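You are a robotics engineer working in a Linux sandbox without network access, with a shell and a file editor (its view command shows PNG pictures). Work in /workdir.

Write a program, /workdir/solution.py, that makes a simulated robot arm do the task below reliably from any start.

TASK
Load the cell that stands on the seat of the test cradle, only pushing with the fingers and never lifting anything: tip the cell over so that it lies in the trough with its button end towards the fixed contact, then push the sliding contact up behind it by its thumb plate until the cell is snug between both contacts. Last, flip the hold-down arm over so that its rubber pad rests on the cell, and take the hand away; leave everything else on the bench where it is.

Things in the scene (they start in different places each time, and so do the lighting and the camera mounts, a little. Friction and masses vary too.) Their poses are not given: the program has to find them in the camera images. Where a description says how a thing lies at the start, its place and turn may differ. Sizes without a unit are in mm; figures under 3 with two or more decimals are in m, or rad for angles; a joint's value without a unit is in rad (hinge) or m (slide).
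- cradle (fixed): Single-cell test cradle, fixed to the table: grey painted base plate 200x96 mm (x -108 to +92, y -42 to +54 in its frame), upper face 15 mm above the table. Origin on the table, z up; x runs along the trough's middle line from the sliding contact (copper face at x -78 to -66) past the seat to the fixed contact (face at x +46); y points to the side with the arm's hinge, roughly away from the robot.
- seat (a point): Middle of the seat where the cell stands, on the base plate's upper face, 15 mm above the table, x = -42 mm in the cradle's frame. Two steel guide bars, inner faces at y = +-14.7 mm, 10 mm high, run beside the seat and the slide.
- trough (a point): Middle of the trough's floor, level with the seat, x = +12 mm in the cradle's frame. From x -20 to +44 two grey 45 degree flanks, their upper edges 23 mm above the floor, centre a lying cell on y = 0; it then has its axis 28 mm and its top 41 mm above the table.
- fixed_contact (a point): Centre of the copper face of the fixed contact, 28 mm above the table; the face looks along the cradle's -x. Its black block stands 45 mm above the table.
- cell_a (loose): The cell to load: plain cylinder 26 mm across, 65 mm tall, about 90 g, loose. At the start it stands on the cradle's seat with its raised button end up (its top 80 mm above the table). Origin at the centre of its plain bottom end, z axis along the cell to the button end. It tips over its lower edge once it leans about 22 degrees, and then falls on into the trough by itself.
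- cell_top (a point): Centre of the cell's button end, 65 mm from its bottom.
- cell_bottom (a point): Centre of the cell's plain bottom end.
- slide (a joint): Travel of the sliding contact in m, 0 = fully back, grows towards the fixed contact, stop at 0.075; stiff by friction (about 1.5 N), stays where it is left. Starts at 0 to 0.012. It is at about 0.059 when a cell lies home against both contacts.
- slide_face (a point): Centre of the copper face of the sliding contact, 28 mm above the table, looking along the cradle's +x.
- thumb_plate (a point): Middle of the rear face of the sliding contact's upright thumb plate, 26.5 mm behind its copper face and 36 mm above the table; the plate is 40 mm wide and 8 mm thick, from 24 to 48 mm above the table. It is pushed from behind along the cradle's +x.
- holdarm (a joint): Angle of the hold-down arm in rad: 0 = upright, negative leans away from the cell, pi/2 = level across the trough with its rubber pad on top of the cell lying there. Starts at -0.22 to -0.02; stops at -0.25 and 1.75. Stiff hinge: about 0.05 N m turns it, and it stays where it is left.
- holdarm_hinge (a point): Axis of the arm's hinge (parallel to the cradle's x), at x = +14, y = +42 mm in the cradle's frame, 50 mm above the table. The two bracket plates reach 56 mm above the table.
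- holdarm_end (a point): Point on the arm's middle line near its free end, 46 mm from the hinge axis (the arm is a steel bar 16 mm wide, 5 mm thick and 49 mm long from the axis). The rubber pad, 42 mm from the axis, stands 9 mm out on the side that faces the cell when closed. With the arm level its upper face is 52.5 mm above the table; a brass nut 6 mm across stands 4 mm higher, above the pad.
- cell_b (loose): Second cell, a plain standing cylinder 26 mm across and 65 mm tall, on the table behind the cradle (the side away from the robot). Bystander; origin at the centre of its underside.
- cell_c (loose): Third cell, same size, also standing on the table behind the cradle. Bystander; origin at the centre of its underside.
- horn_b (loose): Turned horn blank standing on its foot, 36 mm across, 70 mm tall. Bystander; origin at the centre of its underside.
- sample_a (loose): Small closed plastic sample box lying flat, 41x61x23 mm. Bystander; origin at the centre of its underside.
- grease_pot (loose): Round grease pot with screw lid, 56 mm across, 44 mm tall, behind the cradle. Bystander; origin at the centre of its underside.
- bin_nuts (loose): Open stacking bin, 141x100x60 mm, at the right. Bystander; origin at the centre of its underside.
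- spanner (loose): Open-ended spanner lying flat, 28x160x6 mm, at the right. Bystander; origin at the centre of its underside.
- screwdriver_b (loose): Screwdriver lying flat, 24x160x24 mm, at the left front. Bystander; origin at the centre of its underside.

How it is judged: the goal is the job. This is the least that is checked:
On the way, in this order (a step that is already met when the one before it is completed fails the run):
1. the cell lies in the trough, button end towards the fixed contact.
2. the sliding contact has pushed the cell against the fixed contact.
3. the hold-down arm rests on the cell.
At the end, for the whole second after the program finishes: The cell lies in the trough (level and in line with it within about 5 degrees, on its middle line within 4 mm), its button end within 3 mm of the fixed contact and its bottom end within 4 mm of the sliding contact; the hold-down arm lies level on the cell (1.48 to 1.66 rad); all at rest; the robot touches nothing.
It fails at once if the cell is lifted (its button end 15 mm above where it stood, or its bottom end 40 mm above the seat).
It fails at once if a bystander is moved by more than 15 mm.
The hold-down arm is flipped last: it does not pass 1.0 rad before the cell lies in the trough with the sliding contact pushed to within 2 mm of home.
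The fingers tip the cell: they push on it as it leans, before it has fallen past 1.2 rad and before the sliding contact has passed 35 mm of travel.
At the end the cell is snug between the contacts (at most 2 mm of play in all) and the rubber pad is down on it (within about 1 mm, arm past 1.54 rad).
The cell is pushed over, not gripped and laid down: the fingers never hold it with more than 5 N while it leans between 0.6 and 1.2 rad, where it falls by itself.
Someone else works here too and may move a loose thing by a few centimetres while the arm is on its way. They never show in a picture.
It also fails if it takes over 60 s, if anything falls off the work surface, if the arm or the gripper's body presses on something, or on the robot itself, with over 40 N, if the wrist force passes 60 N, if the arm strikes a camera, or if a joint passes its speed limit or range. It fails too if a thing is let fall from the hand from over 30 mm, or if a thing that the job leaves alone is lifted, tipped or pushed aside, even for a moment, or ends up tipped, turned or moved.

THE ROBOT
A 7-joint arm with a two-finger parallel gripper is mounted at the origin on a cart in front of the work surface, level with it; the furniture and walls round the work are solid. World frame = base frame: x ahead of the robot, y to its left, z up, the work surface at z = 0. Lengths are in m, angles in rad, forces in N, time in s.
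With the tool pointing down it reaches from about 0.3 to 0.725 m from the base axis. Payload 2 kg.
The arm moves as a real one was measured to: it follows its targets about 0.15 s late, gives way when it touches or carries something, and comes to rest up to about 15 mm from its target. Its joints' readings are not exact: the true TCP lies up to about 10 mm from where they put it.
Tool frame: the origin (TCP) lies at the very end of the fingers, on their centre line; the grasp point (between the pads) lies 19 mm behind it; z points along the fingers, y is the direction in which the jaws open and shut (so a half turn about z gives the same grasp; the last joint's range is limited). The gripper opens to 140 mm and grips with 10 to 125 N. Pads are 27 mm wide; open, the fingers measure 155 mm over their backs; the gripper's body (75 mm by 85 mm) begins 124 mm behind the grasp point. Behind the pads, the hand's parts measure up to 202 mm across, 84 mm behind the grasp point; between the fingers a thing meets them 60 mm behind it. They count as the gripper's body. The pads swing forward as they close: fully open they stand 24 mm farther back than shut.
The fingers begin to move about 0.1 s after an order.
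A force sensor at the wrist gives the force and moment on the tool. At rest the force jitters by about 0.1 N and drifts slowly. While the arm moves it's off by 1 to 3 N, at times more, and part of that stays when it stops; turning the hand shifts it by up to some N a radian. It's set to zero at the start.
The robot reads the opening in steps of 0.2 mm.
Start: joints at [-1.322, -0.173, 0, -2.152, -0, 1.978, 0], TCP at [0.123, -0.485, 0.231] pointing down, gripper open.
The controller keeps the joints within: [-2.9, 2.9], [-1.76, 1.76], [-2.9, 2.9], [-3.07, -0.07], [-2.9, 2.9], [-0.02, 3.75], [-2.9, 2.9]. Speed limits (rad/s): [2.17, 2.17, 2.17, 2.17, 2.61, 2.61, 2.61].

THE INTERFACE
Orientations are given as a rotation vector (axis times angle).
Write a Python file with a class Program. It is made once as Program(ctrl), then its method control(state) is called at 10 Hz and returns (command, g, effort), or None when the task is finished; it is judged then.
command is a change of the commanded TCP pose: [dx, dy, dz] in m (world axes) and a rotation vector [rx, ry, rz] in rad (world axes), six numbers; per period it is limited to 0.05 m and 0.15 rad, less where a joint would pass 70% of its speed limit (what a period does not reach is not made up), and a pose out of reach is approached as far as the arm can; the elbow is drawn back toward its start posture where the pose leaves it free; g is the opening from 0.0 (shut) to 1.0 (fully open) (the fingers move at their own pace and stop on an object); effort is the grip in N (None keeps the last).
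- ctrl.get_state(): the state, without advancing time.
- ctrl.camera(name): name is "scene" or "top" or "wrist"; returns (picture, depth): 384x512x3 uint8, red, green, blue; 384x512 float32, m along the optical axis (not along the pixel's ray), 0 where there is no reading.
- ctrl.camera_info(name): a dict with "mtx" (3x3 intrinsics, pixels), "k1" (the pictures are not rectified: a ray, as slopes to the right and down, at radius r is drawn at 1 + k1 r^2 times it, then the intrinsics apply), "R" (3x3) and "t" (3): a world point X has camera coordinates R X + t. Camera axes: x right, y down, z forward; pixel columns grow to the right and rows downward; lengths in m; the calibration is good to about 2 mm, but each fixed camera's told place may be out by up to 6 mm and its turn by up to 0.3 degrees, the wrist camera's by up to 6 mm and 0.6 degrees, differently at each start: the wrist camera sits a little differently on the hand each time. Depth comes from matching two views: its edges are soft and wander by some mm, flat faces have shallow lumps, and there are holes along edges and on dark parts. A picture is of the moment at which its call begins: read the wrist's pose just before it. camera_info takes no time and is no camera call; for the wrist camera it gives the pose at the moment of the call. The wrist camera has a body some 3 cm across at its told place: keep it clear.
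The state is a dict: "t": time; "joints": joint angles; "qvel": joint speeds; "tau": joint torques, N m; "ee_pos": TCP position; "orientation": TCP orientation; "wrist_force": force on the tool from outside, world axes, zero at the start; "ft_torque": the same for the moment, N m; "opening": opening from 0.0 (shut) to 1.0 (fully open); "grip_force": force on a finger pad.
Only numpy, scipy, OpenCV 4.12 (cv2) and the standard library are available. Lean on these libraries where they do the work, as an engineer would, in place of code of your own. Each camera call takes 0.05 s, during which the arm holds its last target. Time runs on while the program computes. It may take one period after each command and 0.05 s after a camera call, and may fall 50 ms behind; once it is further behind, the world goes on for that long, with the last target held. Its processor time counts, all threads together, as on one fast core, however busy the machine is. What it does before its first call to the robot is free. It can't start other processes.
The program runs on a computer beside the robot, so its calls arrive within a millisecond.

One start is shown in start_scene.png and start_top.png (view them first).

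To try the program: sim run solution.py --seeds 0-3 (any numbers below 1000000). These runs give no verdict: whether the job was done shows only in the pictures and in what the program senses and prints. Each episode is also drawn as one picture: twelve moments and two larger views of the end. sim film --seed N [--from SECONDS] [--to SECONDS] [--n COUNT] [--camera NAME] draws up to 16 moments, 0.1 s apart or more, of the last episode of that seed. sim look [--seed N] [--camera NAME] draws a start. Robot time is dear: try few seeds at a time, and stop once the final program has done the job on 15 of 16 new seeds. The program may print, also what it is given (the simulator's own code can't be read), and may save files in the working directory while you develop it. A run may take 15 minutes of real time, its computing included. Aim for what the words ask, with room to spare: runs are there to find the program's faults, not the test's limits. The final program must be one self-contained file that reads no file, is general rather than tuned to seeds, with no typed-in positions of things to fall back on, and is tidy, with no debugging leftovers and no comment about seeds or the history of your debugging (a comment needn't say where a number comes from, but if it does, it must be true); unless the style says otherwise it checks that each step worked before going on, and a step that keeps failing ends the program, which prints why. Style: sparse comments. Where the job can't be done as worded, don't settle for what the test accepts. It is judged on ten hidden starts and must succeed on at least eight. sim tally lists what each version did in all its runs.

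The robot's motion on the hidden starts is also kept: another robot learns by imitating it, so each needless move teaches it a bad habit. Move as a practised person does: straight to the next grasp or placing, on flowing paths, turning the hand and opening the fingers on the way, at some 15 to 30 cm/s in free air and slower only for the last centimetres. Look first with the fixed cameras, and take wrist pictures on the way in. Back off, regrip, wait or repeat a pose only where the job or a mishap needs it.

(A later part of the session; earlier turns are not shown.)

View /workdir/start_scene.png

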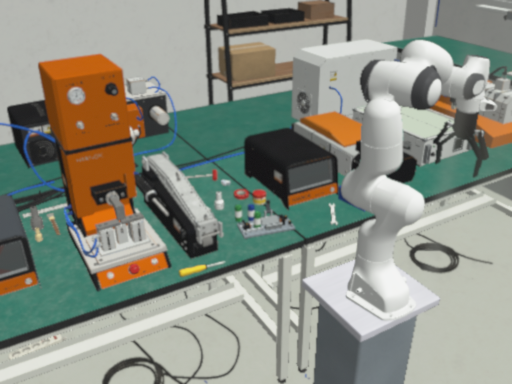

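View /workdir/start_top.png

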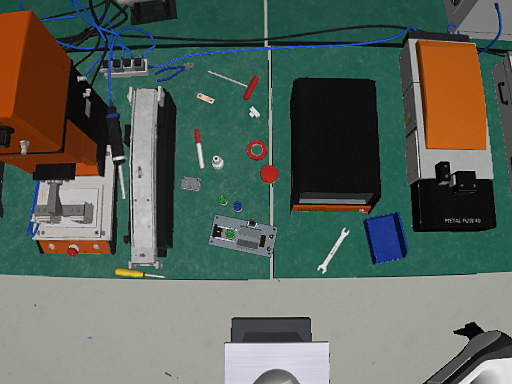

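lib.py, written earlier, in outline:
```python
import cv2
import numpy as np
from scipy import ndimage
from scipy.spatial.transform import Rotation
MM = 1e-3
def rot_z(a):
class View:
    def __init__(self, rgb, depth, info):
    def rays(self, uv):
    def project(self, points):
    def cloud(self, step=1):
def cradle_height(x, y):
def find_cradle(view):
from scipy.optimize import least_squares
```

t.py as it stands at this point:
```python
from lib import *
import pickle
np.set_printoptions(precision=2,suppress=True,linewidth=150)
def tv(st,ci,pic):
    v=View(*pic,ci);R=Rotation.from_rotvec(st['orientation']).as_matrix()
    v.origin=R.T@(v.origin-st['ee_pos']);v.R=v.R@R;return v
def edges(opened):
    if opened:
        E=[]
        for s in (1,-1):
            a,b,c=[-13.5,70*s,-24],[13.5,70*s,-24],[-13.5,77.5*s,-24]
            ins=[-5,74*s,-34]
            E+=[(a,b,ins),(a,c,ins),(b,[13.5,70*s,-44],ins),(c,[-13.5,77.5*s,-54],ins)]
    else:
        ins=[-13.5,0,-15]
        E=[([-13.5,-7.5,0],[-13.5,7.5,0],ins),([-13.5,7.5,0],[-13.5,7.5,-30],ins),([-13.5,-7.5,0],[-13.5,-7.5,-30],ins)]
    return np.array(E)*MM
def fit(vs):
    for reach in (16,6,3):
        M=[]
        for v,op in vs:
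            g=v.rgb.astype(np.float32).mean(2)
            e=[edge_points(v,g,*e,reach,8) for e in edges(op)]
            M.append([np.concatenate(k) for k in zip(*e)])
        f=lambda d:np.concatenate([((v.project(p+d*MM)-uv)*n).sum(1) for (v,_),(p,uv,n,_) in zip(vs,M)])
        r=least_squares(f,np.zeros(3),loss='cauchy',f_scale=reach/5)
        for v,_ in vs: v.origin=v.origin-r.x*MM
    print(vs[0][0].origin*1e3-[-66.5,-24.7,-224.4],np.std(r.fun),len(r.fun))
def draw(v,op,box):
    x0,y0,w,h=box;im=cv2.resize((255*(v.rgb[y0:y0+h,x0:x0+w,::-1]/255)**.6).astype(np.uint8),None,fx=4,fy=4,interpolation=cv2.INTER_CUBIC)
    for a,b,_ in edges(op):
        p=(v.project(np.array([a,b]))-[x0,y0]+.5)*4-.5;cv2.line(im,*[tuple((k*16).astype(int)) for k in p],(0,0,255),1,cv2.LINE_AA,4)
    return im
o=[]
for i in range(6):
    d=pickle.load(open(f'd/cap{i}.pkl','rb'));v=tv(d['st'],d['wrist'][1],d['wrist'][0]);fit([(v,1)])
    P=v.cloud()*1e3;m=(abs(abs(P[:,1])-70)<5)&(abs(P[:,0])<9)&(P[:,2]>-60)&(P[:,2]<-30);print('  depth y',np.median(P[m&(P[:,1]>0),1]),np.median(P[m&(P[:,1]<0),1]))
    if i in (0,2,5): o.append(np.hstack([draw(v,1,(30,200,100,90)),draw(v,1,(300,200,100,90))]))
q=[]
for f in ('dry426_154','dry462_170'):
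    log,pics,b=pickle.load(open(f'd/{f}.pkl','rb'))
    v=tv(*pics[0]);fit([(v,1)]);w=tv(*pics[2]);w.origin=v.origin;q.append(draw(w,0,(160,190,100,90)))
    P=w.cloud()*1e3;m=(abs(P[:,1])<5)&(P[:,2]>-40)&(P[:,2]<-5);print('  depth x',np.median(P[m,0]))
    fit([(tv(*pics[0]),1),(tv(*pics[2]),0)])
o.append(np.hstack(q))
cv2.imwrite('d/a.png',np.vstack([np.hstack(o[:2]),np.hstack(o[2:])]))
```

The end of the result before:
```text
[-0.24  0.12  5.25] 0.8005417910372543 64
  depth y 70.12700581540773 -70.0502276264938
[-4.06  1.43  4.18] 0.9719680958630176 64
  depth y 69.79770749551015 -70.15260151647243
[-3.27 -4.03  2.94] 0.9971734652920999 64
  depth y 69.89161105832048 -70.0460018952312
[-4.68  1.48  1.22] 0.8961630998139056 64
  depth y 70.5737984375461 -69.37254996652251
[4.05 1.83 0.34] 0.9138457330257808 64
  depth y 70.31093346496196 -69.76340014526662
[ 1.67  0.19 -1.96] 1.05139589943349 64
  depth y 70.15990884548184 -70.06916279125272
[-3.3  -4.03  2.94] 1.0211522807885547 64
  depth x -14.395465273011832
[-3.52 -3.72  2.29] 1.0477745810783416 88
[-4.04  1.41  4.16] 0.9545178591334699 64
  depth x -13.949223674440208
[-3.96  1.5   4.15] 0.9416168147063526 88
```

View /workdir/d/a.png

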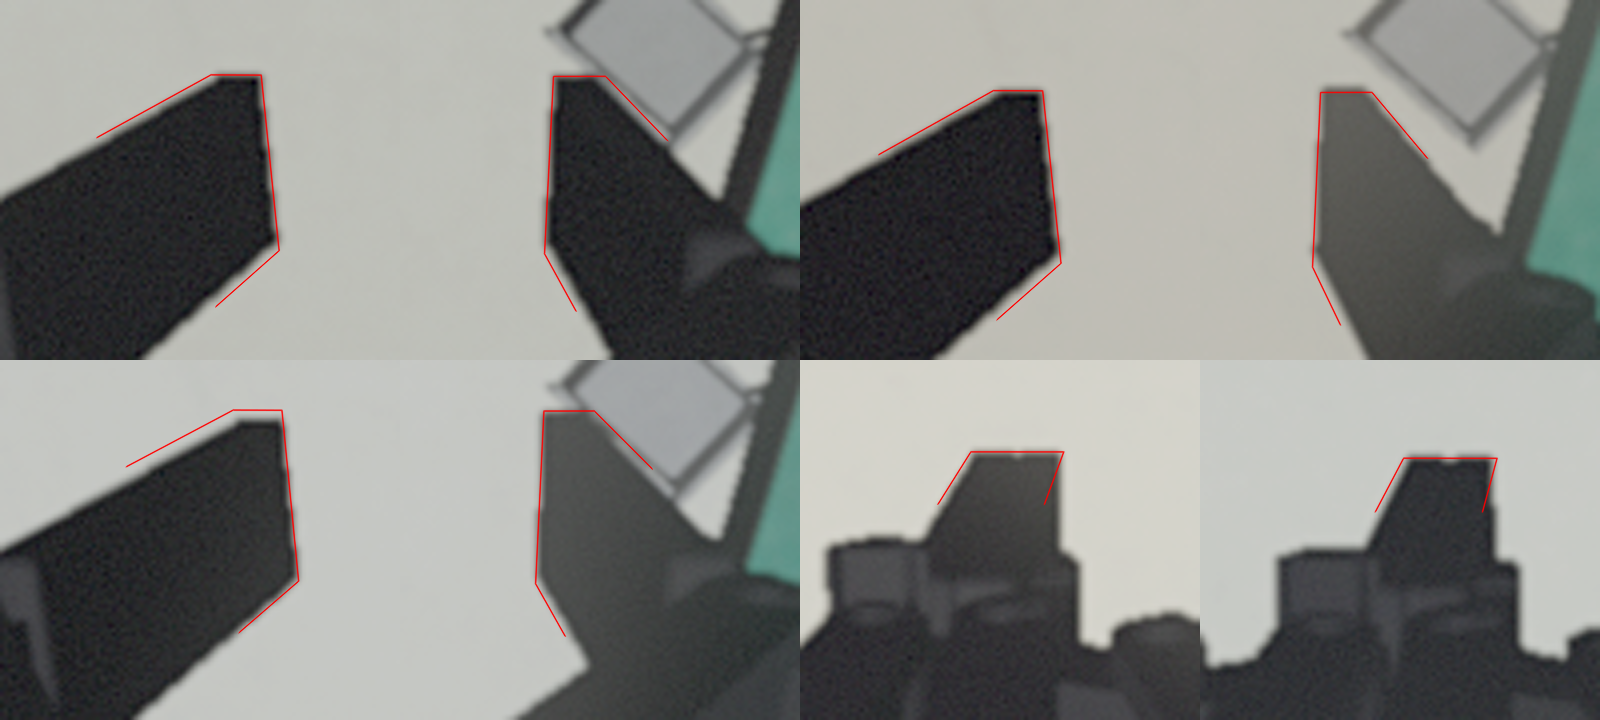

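```bash
cd /workdir; cat > t2.py <<'E'
from lib import *
import pickle
np.set_printoptions(precision=1,suppress=True,linewidth=150)
def fitplate(v,pose):
    pose=np.array(pose)
    W=lambda p,q:q[:3]+p@rot_z(q[3]).T
    pts=v.cloud(4);loc=(pts-pose[:3])@rot_z(pose[3])/MM
    near=(abs(loc[:,0]+8)<150)&(abs(loc[:,1]-6)<100)&(abs(loc[:,2])<30)
    rgb=v.rgb.astype(np.float32);green=rgb[...,1]-rgb[...,0]
    uv=np.rint(v.project(pts)).astype(int)
    mat=near&(green[uv[:,1],uv[:,0]]>25)
    pose[2]+=np.median(loc[mat,2])*MM
    C=np.array([[-108,-42,0],[92,-42,0],[92,54,0],[-108,54,0]])*MM
    for reach in (24,8,4):
        E=[];cam=(v.origin-pose[:3])@rot_z(pose[3])
        for a,b in zip(C,np.roll(C,-1,0)):
            up=[0,0,.015*(np.cross(b-a,cam-a)[2]>0)]
            E.append(edge_points(v,green,W(a+up,pose),W(b+up,pose),W(C.mean(0),pose),reach,24))
        p,uv,n,s=[np.concatenate(k) for k in zip(*E)]
        p=(p-pose[:3])@rot_z(pose[3])
        f=lambda d:((v.project(W(p,pose+[d[0]*MM,d[1]*MM,0,d[2]*.01]))-uv)*n).sum(1)
        r=least_squares(f,np.zeros(3),loss='cauchy',f_scale=reach/6);d=r.x
        pose=pose+[d[0]*MM,d[1]*MM,0,d[2]*.01]
    k=np.cumsum([0]+[len(e[0]) for e in E])
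    print(pose[:3]*1e3,'%.2f'%np.degrees(pose[3]),[(int((abs(r.fun[a:b])<1.5).sum()),round(float(np.median(r.fun[a:b])),1) if b>a else 0) for a,b in zip(k,k[1:])])
    return pose
def ortho(v,pose,z):
    x,y=np.meshgrid(np.arange(-150,110,.4),np.arange(90,-60,-.4))
    uv=v.project(pose[:3]+np.stack([x,y,0*x+z],-1)*MM@rot_z(pose[3]).T).astype(np.float32)
    im=cv2.remap(v.rgb[...,::-1].copy(),uv[...,0],uv[...,1],cv2.INTER_CUBIC)
    for X in range(-140,110,20):
        for Y in range(-40,90,20): cv2.circle(im,(int((X+150)/.4),int((90-Y)/.4)),1,(0,0,255) if X and Y else (255,0,255),-1)
    return im
o=[]
for f,dm in (('dry426_154',[-3.3,-4,2.9]),('dry462_170',[-4,1.4,4.2])):
    log,pics,b=pickle.load(open(f'd/{f}.pkl','rb'));print(b)
    for i in range(4,12):
        st,ci,pic=pics[i];v=View(*pic,ci);v.origin=v.origin+Rotation.from_rotvec(st['orientation']).apply(dm)*MM
        pose=fitplate(v,[*b[1],0,b[2]])
        loc=(v.cloud()-pose[:3])@rot_z(pose[3])/MM
        top=loc[(loc[:,2]>73)&(np.hypot(loc[:,0]+42,loc[:,1])<25)]
        if len(top): print('     cell',np.median(top,0),len(top),' tcp',(st['ee_pos']-pose[:3])@rot_z(pose[3])/MM)
        if i==9:
            s=loc[(loc[:,0]<-110)&(loc[:,2]>15)&(loc[:,2]<90)];s=s*MM@rot_z(pose[3]).T+pose[:3];s=s[s[:,0]<.48]
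            if len(s):print('sealer',np.percentile(s[:,1],[1,5,50])*1e3)
        if i in(7,8,11): o.append(ortho(v,pose,{7:46,8:15,11:46}[i]))
cv2.imwrite('d/a.png',np.hstack([np.vstack(o[:3]),np.vstack(o[3:])]))
E
python3 t2.py
```

View /workdir/d/a.png

```text
(np.float32(0.6644827), array([0.4, 0.2]), np.float64(-1.2217304763960306))
[440.  146.2   3. ] -70.77 [(9, 0.2), (24, -0.1), (3, 1.5), (3, -2.3)]
[440.9 146.7   1.8] -70.82 [(24, 0.3), (24, -0.0), (16, 1.0), (9, 0.5)]
     cell [-36.2  -5.8  78.3] 277  tcp [-25.7 -63.4 174.6]
[441.  147.    1.1] -70.81 [(24, 0.1), (24, 0.2), (20, 0.2), (15, 0.5)]
     cell [-51.   -3.3 295.4] 12978  tcp [-66.4 -28.3 169.9]
[432.9 168.6   0.5] -70.77 [(22, 0.1), (6, -0.0), (18, 0.2), (4, 0.9)]
     cell [-56.8  -6.7 237.5] 12344  tcp [-71.3 -18.4 114.3]
[439.6 146.3   0.1] -70.82 [(24, 0.0), (24, -0.0), (20, 0.0), (5, 1.3)]
     cell [-41.   -4.7 231.6] 18518  tcp [-54.9 -14.2 113.4]
[441.5 144.4   0.2] -70.96 [(17, 0.1), (0, 0), (12, 0.0), (13, -0.6)]
     cell [-56.5  -5.  253.5] 4619  tcp [-111.4  -19.2  115.6]
sealer [274.  319.4 321.3]
[440.4 142.   -0.8] -70.83 [(24, 0.3), (24, 0.0), (18, 0.2), (8, 0.7)]
     cell [-41.4  -1.3  77.8] 754  tcp [ -8.   60.9 128.6]
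[438.9 144.1   0.3] -70.80 [(19, 0.0), (24, 0.0), (16, 0.0), (9, 0.4)]
     cell [-37.5 -19.9 177.4] 36  tcp [ -4.7  -8.9 122.6]
(np.float32(0.79234046), array([0.5, 0.2]), np.float64(-1.9198621771937625))
[469.7 167.5   0.4] -108.06 [(22, 0.1), (24, -0.1), (8, 0.2), (7, -0.3)]
     cell [-29.4  10.9 122.6] 12  tcp [ 78.4 -34.6 181.9]
[470.9 167.5  -0.3] -108.24 [(22, -0.1), (24, -0.0), (10, -0.1), (8, 0.6)]
     cell [-52.5 -17.7 190.5] 3  tcp [ 11.7 -26.  177.2]
[472.1 168.3  -1.2] -108.29 [(24, -0.2), (24, 0.0), (20, -0.3), (7, -0.0)]
     cell [-31.9  -4.9 293.7] 16939  tcp [-45.8 -17.8 172.5]
[471.3 168.7  -1.8] -108.29 [(24, -0.2), (24, 0.2), (20, -0.2), (16, 0.3)]
     cell [-60.2  -2.6 241.5] 7286  tcp [-77.7 -13.6 115.2]
[470.3 168.   -1.9] -108.21 [(23, -0.2), (24, 0.0), (18, -0.3), (10, -0.6)]
     cell [-27.5  -2.6 227.2] 14528  tcp [-38.4  -9.2 114.9]
[472.1 166.7  -1.3] -108.48 [(18, -0.2), (0, 0), (15, -0.3), (12, -0.8)]
     cell [-48.4  -3.5 242.8] 10782  tcp [-98.2  -8.8 112.3]
sealer [317.3 317.9 334.3]
[469.3 164.3  -3. ] -108.12 [(24, 0.0), (24, 0.0), (17, -0.0), (4, -0.1)]
     cell [-37.5  -0.7  79.5] 745  tcp [  6.8  58.3 131.1]
[469.3 167.3  -1.4] -108.19 [(17, -0.2), (24, 0.0), (13, -0.3), (7, 1.0)]
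     cell [-50.6 -18.8 135.7] 2  tcp [ 11.3  -9.5 124.3]
```

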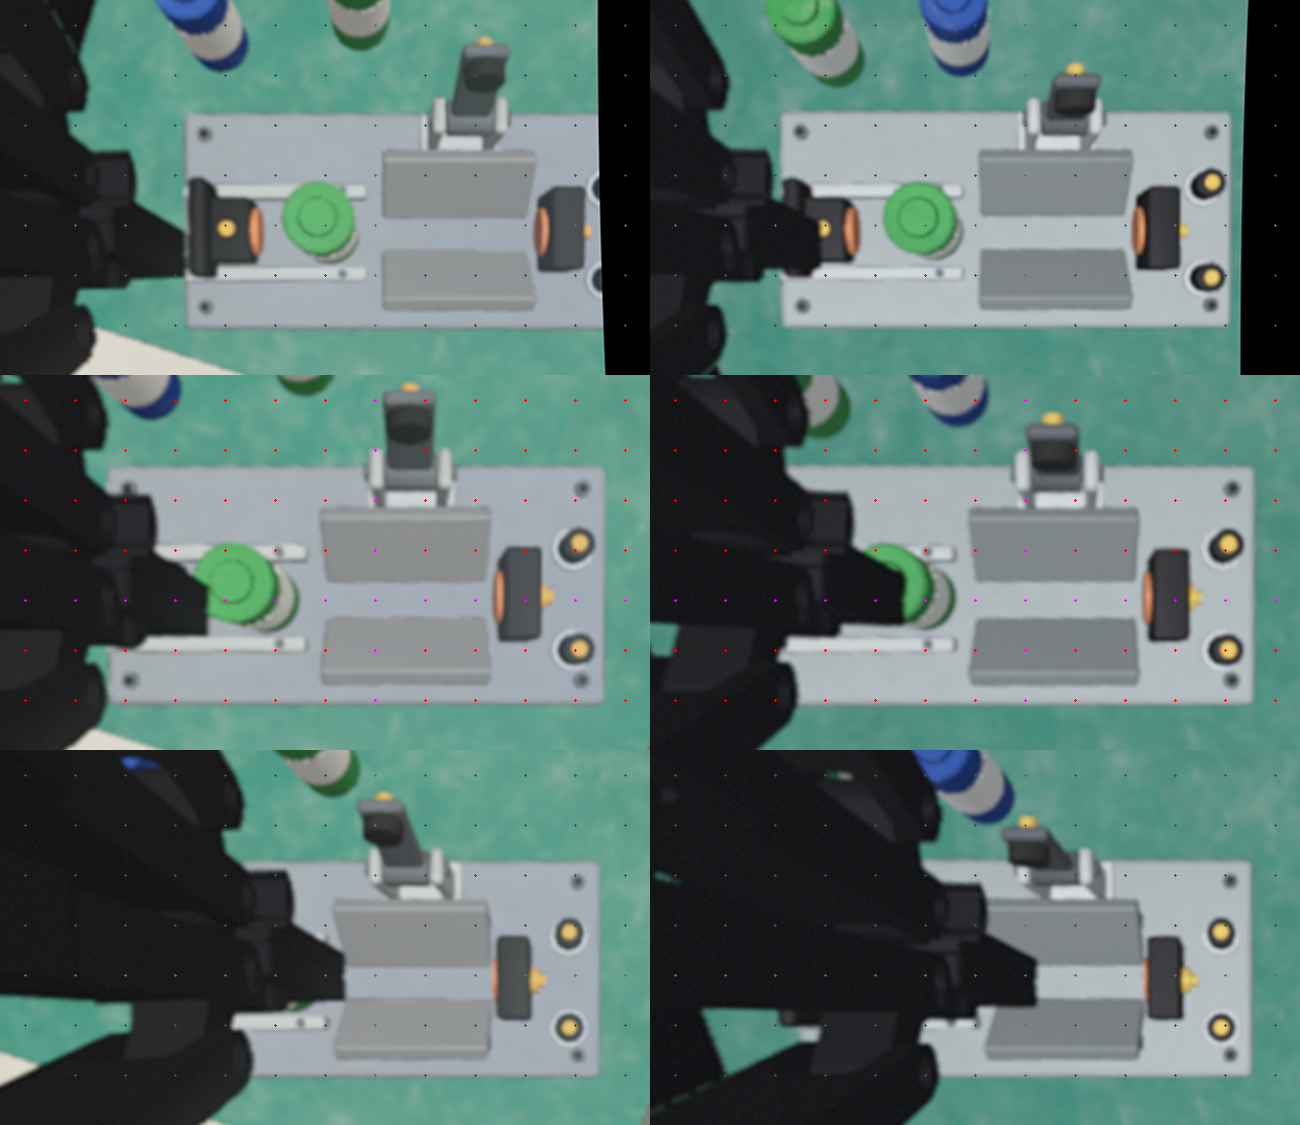

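```bash
cd /workdir; cat > solution.py <<'E'
"""Load a cell into its test cradle with the shut fingers: tip it, push the slide home, flip the hold-down arm.

Lengths are in mm. Paths are given in the cradle's frame, as the wrist camera sees it relative to the fingers.
"""
import cv2
import numpy as np
from scipy import ndimage
from scipy.interpolate import BSpline
from scipy.optimize import least_squares
from scipy.spatial.transform import Rotation

MM = 1e-3
PERIOD = 0.1
LAGS = np.array([0.15, 0.25, 0.37])
ACCELERATION = 600.0
TURN_STEP = 0.145

PAD = 13.5  # half the pads' width; the fingers push along the trough with their narrow side
PLATE = np.array([[-108, -42, 0], [92, -42, 0], [92, 54, 0], [-108, 54, 0]], float)
PLATE_TOP = 15.0
SEAT_X = -42.0
CELL_RADIUS, CELL_TOP, LYING_TOP = 13.0, 80.0, 41.0
FACE_HOME = -19.0
THUMB_BACK, THUMB_HOME, THUMB_TOP = -104.5, -45.5, 48.0
ARM_X, HINGE_Y, HINGE_Z, NUT_TOP = 14.0, 42.0, 50.0, 56.5

SEAT_FORCE, JAM_FORCE = 7.0, 20.0
TRIES = 3


class Failure(Exception):
    pass


class Frame:
    """An upright frame: origin and turn about z."""

    def __init__(self, origin, yaw):
        self.origin, self.yaw = np.array(origin, float), yaw
        c, s = np.cos(yaw), np.sin(yaw)
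        self.R = np.array([[c, -s, 0], [s, c, 0], [0, 0, 1]])

    def world(self, points):
        return self.origin + np.asarray(points) @ self.R.T

    def local(self, points):
        return (points - self.origin) @ self.R


class View:
    """A picture with its camera's pose."""

    def __init__(self, picture, info):
        self.rgb, self.depth = picture[0].astype(np.float32), picture[1] / MM
        K = np.asarray(info["mtx"])
        self.focal, self.centre, self.k1 = np.diag(K)[:2], K[:2, 2], info["k1"]
        self.R = np.asarray(info["R"])
        self.origin = -self.R.T @ np.asarray(info["t"]) / MM

    def project(self, points):
        c = (points - self.origin) @ self.R.T
        s = c[..., :2] / c[..., 2:]
        return s * (1 + self.k1 * (s * s).sum(-1, keepdims=True)) * self.focal + self.centre

    def unproject(self, u, v):
        s = drawn = (np.stack([u, v], -1) - self.centre) / self.focal
        for _ in range(4):
            s = drawn / (1 + self.k1 * (s * s).sum(-1, keepdims=True))
        return self.origin + (s @ self.R[:2] + self.R[2]) * self.depth[v, u][..., None]

    def cloud(self, step):
        v, u = np.nonzero(self.depth[::step, ::step])
        return self.unproject(u * step, v * step)

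    def hide_hand(self, tcp, tool):
        v, u = np.mgrid[:self.depth.shape[0]:2, :self.depth.shape[1]:2]
        x, _, z = np.moveaxis((self.unproject(u, v) - tcp) @ tool, -1, 0)
        hand = (self.depth[v, u] > 0) & (((z < 3) & (x > -PAD - 4)) | (z < -55))
        hand = cv2.morphologyEx(hand.astype(np.uint8), cv2.MORPH_CLOSE, np.ones((9, 9)))
        hand = cv2.resize(cv2.dilate(hand, np.ones((5, 5))), self.depth.shape[::-1]) > 0
        self.depth[hand], self.rgb[hand] = 0, np.nan


def find_edges(view, image, edges, reach, count):
    """Near each model edge (start, end, a point inside), find where the image rises most going outwards.

    Returns the model points, the pixels found for them, and the outward normals.
    """
    offsets = np.arange(-reach, reach + 0.1, 0.25)
    found = []
    for start, end, inside in edges:
        points = np.linspace(start, end, count + 2)[1:-1]
        uv = view.project(points)
        along = np.gradient(uv, axis=0)
        normal = along[:, ::-1] * [1, -1] / np.linalg.norm(along, axis=1, keepdims=True)
        normal *= np.sign(normal[0] @ (uv[0] - view.project(inside)))
        grid = uv[:, None] + offsets[:, None] * normal[:, None]
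        profile = ndimage.map_coordinates(image, [grid[..., 1], grid[..., 0]], order=1, cval=np.nan)
        slope = np.nan_to_num(ndimage.gaussian_filter1d(profile, 3, order=1, axis=1))
        peak = slope.argmax(1)
        strength = slope.max(1) * ((peak > 0) & (peak < len(offsets) - 1))
        found.append((points, grid[np.arange(count), peak], normal, strength))
    points, pixels, normals, strength = map(np.concatenate, zip(*found))
    clear = strength > 0.4 * np.percentile(strength, 85)
    return points[clear], pixels[clear], normals[clear]


def mount_error(view, tcp, tool):
    """Offset of the wrist camera from its told place, in tool axes, from the outline of the open fingers."""
    edges = []
    for side in (70, -70):
        near, far, inside = [-PAD, side, -24], [PAD, side, -24], [-5, side * 1.06, -34]
        edges += [(near, far, inside), (near, [-PAD, side * 1.09, -24], inside), (far, [PAD, side, -44], inside)]
    edges, grey = tcp + np.array(edges) @ tool.T, view.rgb.mean(2)
    shift = np.zeros(3)
    for reach in (18, 6, 3):
        points, pixels, normals = find_edges(view, grey, edges - shift, reach, 8)
        fit = least_squares(lambda d: ((view.project(points - d) - pixels) * normals).sum(1),
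                            np.zeros(3), loss="cauchy", f_scale=reach / 5)
        shift += fit.x
    if (abs(fit.fun) < 2).sum() < 28 or np.linalg.norm(shift) > 14:
        raise Failure("the fingers were not found in the wrist picture")
    return shift @ tool


def cradle_heights(x, y):
    """Rough height map of the cradle with its cell standing."""
    z = np.zeros_like(x)
    for x0, x1, y0, y1, top in [(-108, 92, -42, 54, PLATE_TOP), (-100, -74, -16, 16, 42),
                                (46, 62, -17, 17, 45), (4, 24, 36, 50, 65)]:
        z[(x > x0) & (x < x1) & (y > y0) & (y < y1)] = top
    flanks = (x > -20) & (x < 44) & (abs(y) < 32)
    z[flanks] = np.clip(abs(y[flanks]) + 9.6, PLATE_TOP, 38)
    z[np.hypot(x - SEAT_X, y) < CELL_RADIUS] = CELL_TOP
    return z


def match_cradle(points, centre, span, yaws, cell):
    """Best place for the cradle's height map within +-span of centre; returns its frame and a score up to 1."""
    half, span = int(126 / cell), np.ceil(np.array(span) / cell).astype(int)
    size = 2 * (half + span) + 1
    index = np.rint((points[:, :2] - centre) / cell).astype(int) + half + span
    keep = ((index >= 0) & (index < size)).all(1) & (points[:, 2] > -30)
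    flat, z = np.ravel_multi_index(index[keep].T, size), points[keep, 2]
    if (abs(z) < 20).sum() < 200:
        return None, 0.0
    counts, levels = np.histogram(z, np.arange(-20, 12, 2))
    table = np.median(z[abs(z - levels[counts.argmax()] - 1) < 5])
    count = np.bincount(flat, minlength=size.prod())
    height = np.bincount(flat, np.clip(z - table, 0, 90), size.prod()) / np.maximum(count, 1)
    seen = (count > 0).reshape(size).astype(np.float32)
    height = np.sqrt(height + 4).reshape(size).astype(np.float32) * seen

    def correlate(image, kernel):
        return cv2.matchTemplate(image, kernel, cv2.TM_CCORR)

    gx, gy = np.mgrid[-half:half + 1, -half:half + 1] * float(cell)
    best, best_score = None, 0.0
    for yaw in yaws:
        x, y = np.cos(yaw) * gx + np.sin(yaw) * gy, np.cos(yaw) * gy - np.sin(yaw) * gx
        mask = ((abs(x + 8) < 112) & (abs(y - 6) < 60)).astype(np.float32)
        model = cv2.GaussianBlur(np.sqrt(cradle_heights(x, y) + 4).astype(np.float32), (3, 3), 0) * mask
        area = correlate(seen, mask)
        error = correlate(height ** 2, mask) - 2 * correlate(height, model) + correlate(seen, model ** 2)
        score = (1 - error / np.maximum(area, 1) / model[mask > 0].var()) * (area > 0.4 * mask.sum())
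        _, top, _, (j, i) = cv2.minMaxLoc(score.astype(np.float32))
        if top > best_score:
            best, best_score = Frame([*(centre + ([i, j] - span) * cell), table], yaw), top
    return best, best_score


def refine_cradle(view, points, frame):
    """Fit the base plate's outline against the green mat, and its height to the depth; None if too little shows."""
    x, y, z = frame.local(points).T
    margin = np.maximum(abs(x + 8) - 100, abs(y - 6) - 48)
    mat = (margin > 6) & (margin < 45) & (abs(z) < 9)
    if mat.sum() < 100:
        return None
    frame = Frame(frame.origin + [0, 0, np.median(z[mat])], frame.yaw)
    green = view.rgb[..., 1] - view.rgb[..., 0]

    def moved(d):
        return Frame(frame.world([d[0], d[1], 0]), frame.yaw + d[2] / 100)

    for reach in (10, 4):
        eye, edges = frame.local(view.origin), []
        for a, b in zip(PLATE, np.roll(PLATE, -1, 0)):
            lift = [0, 0, PLATE_TOP * (np.cross(b - a, eye - a)[2] > 0)]  # a side in view ends at the table
            edges.append(frame.world([a + lift, b + lift, PLATE.mean(0)]))
        model, pixels, normals = find_edges(view, green, edges, reach, 24)
        model = frame.local(model)
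        fit = least_squares(lambda d: np.r_[((view.project(moved(d).world(model)) - pixels) * normals).sum(1), d / 2],
                            np.zeros(3), loss="cauchy", f_scale=reach / 6)
        frame = moved(fit.x)
    return frame if (abs(fit.fun) < 1.5).sum() > 20 else None


def standing_cell(points):
    """x of the cell if it stands between the guide bars; points are in the cradle's frame."""
    x, y, z = points.T
    top = (abs(z - CELL_TOP) < 5) & (abs(y) < 18) & (x > -75) & (x < 5)
    if top.sum() < 40 or abs(np.median(y[top])) > 7:
        return None
    return np.percentile(x[top], 97) - CELL_RADIUS + 1


def cell_lies(points):
    x, y, z = points.T
    ridges = [z[(abs(y) < 5) & (abs(x - at) < 6)] for at in (-12, 2, 27)]
    return all(len(r) >= 5 and abs(np.median(r) - LYING_TOP) < 4 for r in ridges)


def arm_lies(points):
    x, y, z = points.T
    bar = z[(abs(x - ARM_X) < 6) & (y > 4) & (y < 22)]
    return len(bar) >= 5 and abs(np.median(bar) - HINGE_Z - 2.5) < 3.5


def contact_gap(view, frame):
    """Distance between the tops of the two copper contacts, and x of the sliding one."""
    x, y = np.meshgrid(np.arange(-85, 56, 0.5), np.arange(-3, 3.1))
    uv = view.project(frame.world(np.stack([x, y, np.full_like(x, 36)], -1))).astype(np.float32)
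    r, g, b = np.nan_to_num(cv2.remap(view.rgb, uv[..., 0], uv[..., 1], cv2.INTER_LINEAR)).mean(0).T
    copper = np.clip((r - g) - 0.6 * (g - b) - 5, 0, None) * (r > b)
    out = []
    for part in (x[0] < 10, x[0] > 35):
        w = copper * part
        w = w * (w > 0.5 * w.max())
        out.append((w @ x[0] / w.sum(), w.max()) if w.max() > 0 else (np.nan, 0))
    return out


def lean_for(points):
    """How far the hand leans forward behind the thumb plate, to clear anything tall that stands there."""
    x, y, z = points.T
    tall = np.sort(x[(z > 110) & (abs(y) < 80) & (x < THUMB_BACK)])
    if len(tall) < 20:
        return 0.0
    room = THUMB_BACK - 2 * PAD - tall[-10]
    return float(np.clip((60 - room) / 140, 0, 0.24))


def timed_path(knots):
    """Spline over control points (x, y, z, lean, speed); returns times and (x, y, z, lean) samples."""
    knots = np.array(knots, float)
    n, degree = len(knots), min(2, len(knots) - 1)
    spline = BSpline(np.r_[[0] * degree, np.linspace(0, 1, n - degree + 1), [1] * degree], knots, degree)
    samples = spline(np.linspace(0, 1, 40 * n))
    steps = np.diff(samples[:, :3], axis=0)
    length = np.linalg.norm(steps, axis=1) + 1e-6
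    bend = np.linalg.norm(np.diff(steps / length[:, None], axis=0), axis=1) / length[1:]
    speed = np.r_[0, np.minimum(samples[1:-1, 4], np.sqrt(ACCELERATION / (bend + 1e-9))), 0]
    gain = 2 * ACCELERATION * np.r_[0, np.cumsum(length)]
    rising = np.minimum.accumulate(speed ** 2 - gain) + gain
    falling = np.minimum.accumulate((speed ** 2 + gain)[::-1])[::-1] - gain
    speed = np.sqrt(np.maximum(np.minimum(rising, falling), 1e-6))
    return np.r_[0, np.cumsum(2 * length / (speed[1:] + speed[:-1]))], samples[:, :4]


class Program:
    def __init__(self, ctrl):
        self.ctrl = ctrl
        self.steps = self.run()

    def control(self, state):
        self.read(state)
        try:
            return next(self.steps, None)
        except Failure as why:
            print("Stopped:", why)
            return None

    # Sensing

    def read(self, state):
        self.now = state["t"]
        self.tcp = np.asarray(state["ee_pos"]) / MM
        self.tool = Rotation.from_rotvec(state["orientation"])
        self.wrist_force = np.asarray(state["wrist_force"])

    @property
    def finger(self):
        return self.cradle.local(self.tcp)

    @property
    def force(self):
        return (self.wrist_force - self.force_zero) @ self.cradle.R

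    def wrist_view(self):
        self.read(self.ctrl.get_state())
        info = self.ctrl.camera_info("wrist")
        return View(self.ctrl.camera("wrist"), info)

    def look(self, search=False):
        """Update the cradle's frame from a wrist picture; returns the view and its points in that frame."""
        view = self.wrist_view()
        view.origin += self.tool.apply(self.mount)
        view.hide_hand(self.tcp, self.tool.as_matrix())
        points = view.cloud(2)
        guess, score = self.cradle, 1.0
        if search:
            guess, score = match_cradle(points, guess.origin[:2], (33, 33), guess.yaw + np.radians([-2, 2]), 3)
        frame = refine_cradle(view, points, guess) if score > 0.5 else None
        if frame is not None:
            self.cradle, self.located = frame, True
        return view, self.cradle.local(points)

    # Motion

    def step(self, goal, free=(1, 1, 1)):
        """One period towards goal (x, y, z, lean); the lag-free error is integrated along the free axes."""
        self.goal = np.array(goal, float)
        self.aim = Frame(self.aim.origin + 0.5 * (self.cradle.origin - self.aim.origin),
                         self.aim.yaw + 0.5 * (self.cradle.yaw - self.aim.yaw))
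        target = self.aim.world(self.goal[:3])
        now = self.ctrl.get_state()["t"]
        self.history = self.history[-7:] + [(now, *target)]
        times, *past = np.array(self.history).T
        due = np.array([np.interp(self.now - LAGS, times, axis) for axis in past])
        error = self.aim.R @ (((due.mean(1) - self.tcp) @ self.aim.R) * free)
        trust = 1 / (1 + (np.linalg.norm(due[:, 0] - due[:, -1]) / 35) ** 2)
        self.bias = np.clip(self.bias + 0.3 * trust * error, -15, 15)
        move = np.clip(target + self.bias + 0.4 * trust * error - self.sent, -45, 45)
        self.sent = self.sent + move

        # The wrist camera leads, on the side of the fixed contact.
        self.heading += np.clip(self.aim.yaw - self.heading, -self.turn_rate, self.turn_rate)
        wanted = Rotation.from_euler("ZY", [self.heading, np.pi + self.goal[3]])
        turn = (wanted * self.sent_tool.inv()).as_rotvec()
        turn *= min(1, TURN_STEP / (np.linalg.norm(turn) + 1e-9))
        self.sent_tool = Rotation.from_rotvec(turn) * self.sent_tool
        self.turn_rate = min(self.turn_rate + 0.025, np.sqrt(0.04 * abs(self.aim.yaw - self.heading)), 0.13)
        return np.r_[move * MM, turn], 0.0, 20.0

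    def follow(self, knots, watch=None, free=(1, 1, 1)):
        """Move on from the current goal over the control points; ends early, with True, once watch() is true."""
        times, samples = timed_path([(*self.goal, knots[0][4]), *knots])
        clock, last = 0.0, self.ctrl.get_state()["t"] - PERIOD
        while clock < times[-1]:
            if watch and watch():
                return True
            now = self.ctrl.get_state()["t"]
            clock, last = clock + min(now - last, 1.5 * PERIOD), now
            yield self.step([np.interp(clock, times, column) for column in samples.T], free)
        return False

    def arrive(self, tolerance, watch=None):
        """Let the lagging arm come within tolerance (per axis) of its goal."""
        for _ in range(15):
            if watch:
                watch()
            if (abs(self.finger - self.goal[:3]) < tolerance).all():
                return
            yield self.step(self.goal)
        raise Failure("the fingers did not reach their place")

    def press(self, direction, reach):
        """Feed on along direction until the part resists; False if it has not after reach."""
        direction = np.array(direction, float)
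        for _ in range(int(reach / 1.5)):
            if -self.force @ direction > SEAT_FORCE:
                return True
            yield self.step(self.goal + np.r_[1.5 * direction, 0], 1 - abs(direction))
        return False

    def struck(self):
        if np.linalg.norm(self.force) > JAM_FORCE:
            raise Failure("the hand ran into something")

    # The job

    def run(self):
        self.survey()
        cell_x = yield from self.approach()
        yield from self.tip_cell(cell_x)
        yield from self.push_slide()
        yield from self.flip_arm()
        print("Done: the cell is loaded and held down.")

    def survey(self):
        info = self.ctrl.camera_info("top")
        points = View(self.ctrl.camera("top"), info).cloud(1)
        self.cradle, score = match_cradle(points, np.array([500, 0]), (200, 350), np.radians(np.arange(-150, -29, 5)), 5)
        if score < 0.45:
            raise Failure("the cradle was not found")
        self.lean = lean_for(self.cradle.local(points))
        self.mount = mount_error(self.wrist_view(), self.tcp, self.tool.as_matrix())
        self.located = False

        self.aim, self.goal = self.cradle, np.r_[self.finger, 0]
        self.sent, self.sent_tool, self.bias = self.tcp, self.tool, np.zeros(3)
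        self.history = [(self.now - PERIOD, *self.tcp)]
        self.force_zero = self.wrist_force
        camera_side = self.tool.apply([-1, 0, 0])
        swing = (self.cradle.yaw - np.arctan2(camera_side[1], camera_side[0])) % (2 * np.pi)
        self.heading, self.turn_rate = self.cradle.yaw - swing, 0.025

    def approach(self):
        """Sweep in over the cradle and down behind the cell; returns the cell's x."""
        behind = SEAT_X - CELL_RADIUS - PAD - 9
        looks = [lambda: np.hypot(self.finger[0] - behind, self.finger[1]) < 75,
                 lambda: self.finger[0] < behind + 12 or self.finger[2] < 125]
        cell_x = None

        def watch():
            nonlocal cell_x
            self.struck()
            if looks and looks[0]():
                looks.pop(0)
                cell_x = standing_cell(self.look(search=not self.located)[1])

        start = self.goal[:3]
        hover = np.array([behind, 0, 175])
        toward = (start - hover) / np.linalg.norm(start - hover)
        yield from self.follow([(*(hover + 220 * toward), 0, 290), (*(hover + 60 * toward), 0, 220),
                                (behind - 3, 0, 165, 0, 140), (behind - 2, 0, 120, 0, 130), (behind, 0, 69, 0, 90)], watch)
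        yield from self.arrive((4, 3, 8), watch)
        return cell_x

    def tip_cell(self, cell_x):
        """Push the cell over near its top, then swing back and down behind the thumb plate."""
        for _ in range(TRIES):
            if not self.located or cell_x is None:
                raise Failure("no cell was seen standing on the seat")
            touch = cell_x - CELL_RADIUS - PAD
            yield from self.follow([(touch, 0, 69, 0, 60), (touch + 12, 0, 73, 0, 60), (touch + 30, 0, 75, 0, 60)], self.struck)
            yield from self.arrive((6, 9, 9), self.struck)
            points = yield from self.behind_thumb(look=True)
            if cell_lies(points):
                return
            cell_x = standing_cell(points)
            if cell_x is None:
                raise Failure("the cell fell but does not lie in the trough")
            yield from self.follow([(self.goal[0], 0, 75, 0, 120), (cell_x - CELL_RADIUS - PAD - 9, 0, 69, 0, 120)], self.struck)
        raise Failure("the cell would not tip over")

    def behind_thumb(self, look):
        x = THUMB_BACK - PAD - 6 - 14 * self.lean
        points = None

        def watch():
            nonlocal points
            self.struck()
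            if points is None and self.finger[0] < -80:
                points = self.look()[1]

        yield from self.follow([(x + 25, 0, 76, self.lean, 180), (x - 1, 0, 72, self.lean, 130),
                                (x - 1, 0, 52, self.lean, 90), (x, 0, 35, self.lean, 80)], watch)
        yield from self.arrive((4, 5, 5), watch)
        return points

    def push_slide(self):
        home = THUMB_HOME - PAD
        self.force_zero = self.wrist_force
        yield from self.follow([(home - 40, 0, 35, self.lean * 0.7, 80), (home - 15, 0, 35, 0, 70), (home + 2, 0, 35, 0, 35)],
                               self.struck, free=(0, 1, 1))
        seated = yield from self.press((1, 0, 0), 20)
        print("slide", seated, self.finger, self.force)
        seen = None

        def watch():
            nonlocal seen
            self.struck()
            if seen is None and self.finger[2] > 62:
                seen = contact_gap(self.look()[0], self.cradle)
                print("gap", seen)

        self.goal[0] = self.finger[0]
        yield from self.follow([(home - 6, 0, 45, 0, 120), (home - 2, 8, 85, 0, 180), (-30, 72, 90, 0, 200), (ARM_X, 72, 87, 0, 120)], watch)
        yield from self.arrive((6, 8, 4), watch)

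    def flip_arm(self):
        self.force_zero = self.wrist_force
        yield from self.follow([(ARM_X, 50, 87, 0, 80), (ARM_X, 16, 87, 0, 80), (ARM_X, 2, 75, 0, 70), (ARM_X, -1, 65, 0, 50),
                                (ARM_X, -1, NUT_TOP - 2, 0, 35)], self.struck)
        seated = yield from self.press((0, 0, -1), 20)
        print("arm", seated, self.finger, self.force)
        self.goal[2] = self.finger[2]
        yield from self.follow([(ARM_X, 0, 85, 0, 150), (-15, -15, 145, 0, 200)], self.struck)
        yield from self.arrive((10, 10, 10))
        view, points = self.look()
        print("end", arm_lies(points), contact_gap(view, self.cradle))
E
cat > mk.sh <<'E'
cat solution.py > dbg.py; cat >> dbg.py <<'X'

import pickle, time
_P = Program
class Program(_P):
    def __init__(s, c):
        s.L=[]; s.V=[]; s.first=None; super().__init__(c)
    def wrist_view(s):
        v=super().wrist_view(); s.raw=(v.rgb.astype(np.uint8),v.depth.astype(np.float32)); return v
    def look(s,*a,**k):
        t=time.process_time(); old=s.cradle
        v,p=super().look(*a,**k)
        s.V.append(dict(t=s.now,raw=s.raw,R=v.R,o=v.origin,f=v.focal,c=v.centre,k1=v.k1,fr=(s.cradle.origin,s.cradle.yaw),old=(old.origin,old.yaw),tcp=s.tcp,tool=s.tool.as_matrix(),ok=s.cradle is not old))
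        return v,p
    def control(s,st):
        r=super().control(st)
        if hasattr(s,'goal'):
            if s.first is None: s.first=s.cradle.origin
            s.L.append(np.r_[s.now,s.goal,s.finger,s.force,s.bias@s.cradle.R])
        if r is None and s.first is not None:
            n=f'/workdir/d/run_{s.first[0]:.0f}_{s.first[1]:.0f}_{abs(s.mount[0])*100:.0f}.pkl'
            pickle.dump((np.array(s.L),s.V),open(n,'wb')); print(n,'lean %.2f'%s.lean,'yaw %.0f'%np.degrees(s.cradle.yaw),s.mount.round(1))
        return r
X
E
sh mk.sh
cat > t3.py <<'E'
from solution import *
import pickle,time
np.set_printoptions(precision=1,suppress=True,linewidth=150)
for i in range(6):
    d=pickle.load(open(f'd/cap{i}.pkl','rb'));st=d['st'];t=time.process_time()
    P=View(*d['top']).cloud(1);f,s=match_cradle(P, np.array([500, 0]), (200, 350), np.radians(np.arange(-150, -29, 5)), 5)
    print(f.origin,np.degrees(f.yaw),s,lean_for(f.local(P)),mount_error(View(*d['wrist']),st['ee_pos']/MM,Rotation.from_rotvec(st['orientation']).as_matrix()),time.process_time()-t)
for n in ('dry426_154','dry462_170'):
    log,pics,b=pickle.load(open(f'd/{n}.pkl','rb'))
    for i in (0,4,5,6,7,8,9,10,11):
        st,ci,pic=pics[i];v=View(pic,ci);tcp=st['ee_pos']/MM;R=Rotation.from_rotvec(st['orientation']).as_matrix()
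        if i==0: m=mount_error(v,tcp,R);continue
        t=time.process_time();v.origin+=R@m;v.hide_hand(tcp,R);P=v.cloud(2)
        g,s=match_cradle(P,b[1]/MM,(33,33),b[2]+np.radians([-2,2]),3)
        if g is None: print('none');continue
        f=refine_cradle(v,P,g)
        if f is None: print(g.origin,s,'nofit');continue
        print(g.origin,'%.2f'%s,f.origin,'%.1f'%np.degrees(f.yaw),f.local(tcp),standing_cell(f.local(P)),np.array(contact_gap(v,f)).ravel(),'%.2f'%(time.process_time()-t))
E
python3 t3.py
```

```text
[420.   80.    7.1] -85.0 0.8118764758110046 0.0 [0.  0.2 5.6] 0.5835861219999998
[460.  170.    1.5] -110.0 0.8004257082939148 0.24 [-3.2  1.5  4.6] 0.55930467
[425.  155.   -0.7] -70.0 0.7131036520004272 0.09127373891194485 [-2.1 -3.8  3.7] 0.5547168660000001
[450.  160.    0.6] -105.00000000000001 0.7820923924446106 0.19798841375163362 [-4.2  1.6  1.6] 0.5266866050000001
[485.  135.   -6.3] -100.0 0.7516942024230957 0.07368957965261598 [4.7 2.  0.8] 0.5244965449999999
[485.   90.   -4.8] -105.00000000000001 0.8223810195922852 0.0 [ 1.9  0.3 -1.8] 0.5102638410000004
[447.  127.    2.6] 0.2551290988922119 nofit
[441.  148.    2.2] 0.82 [440.9 148.    1.4] -70.7 [-24.6 -63.8 175. ] None [ nan  0.  47.5 32.7] 0.04
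[444.  148.    1.7] 0.80 [440.8 148.5   0.7] -70.9 [-64.9 -28.6 170.3] -43.31859900808439 [-71.9  32.8  47.5  33.1] 0.05
[441.  151.    1.1] 0.76 [440.3 148.    0.1] -70.7 [-93.3 -18.5 114.7] -45.1963470821078 [-72.8  33.3  46.   34.3] 0.05
[441.  148.    0.7] 0.79 [439.3 147.6  -0.4] -70.8 [-53.5 -14.4 114. ] -42.22842094334163 [ nan  0.  47.5 33.5] 0.05
[444.  148.    1.9] 0.74 [441.2 145.6   0.1] -70.9 [-110.2  -19.2  115.7] -44.370796563157604 [-72.6  32.3   nan   0. ] 0.05
[438.  145.   -0.5] 0.79 [440.1 143.4  -1.5] -70.9 [ -6.8  60.7 129.3] -43.533478853931285 [-75.1  13.1  47.   29.9] 0.04
[441.  145.    0.6] 0.78 [438.7 145.4  -0.2] -70.9 [ -3.3  -9.1 123.1] None [ nan  0.  47.  31.6] 0.05
[465.  155.   -0.4] 0.64 [466.  154.7  -0.1] -107.9 [ 65.  -35.1 182.4] None [nan  0. nan  0.] 0.06
[471.  167.   -0.8] 0.82 [471.6 168.1  -0.6] -108.2 [ 12.5 -26.4 177.5] None [ nan  0.  47.3 29.6] 0.06
[471.  167.   -1.9] 0.79 [472.6 169.   -1.6] -108.3 [-44.9 -18.  172.9] -39.71797602899685 [ nan  0.  47.7 35.8] 0.05
[471.  167.   -0.3] 0.84 [471.8 169.6  -1.9] -108.3 [-76.7 -13.8 115.3] -39.38362080844203 [-71.9  35.1  47.6  35.1] 0.05
[471.  167.   -2.2] 0.82 [470.7 168.8  -2.2] -108.2 [-37.5  -9.4 115.2] None [ nan  0.  47.8 35.8] 0.05
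[474.  167.   -2.7] 0.69 [472.4 167.3  -0.7] -108.5 [-97.6  -8.9 111.6] -40.5576799188855 [-71.7  34.4   nan   0. ] 0.06
[468.  164.   -3.9] 0.82 [469.7 165.1  -3.3] -108.1 [  7.7  58.1 131.4] -39.308722467337276 [ nan  0.  47.1 30.5] 0.05
[468.  167.   -2.1] 0.79 [469.7 168.   -1.7] -108.1 [ 12.1  -9.6 124.6] None [ nan  0.  47.1 30.6] 0.05
```

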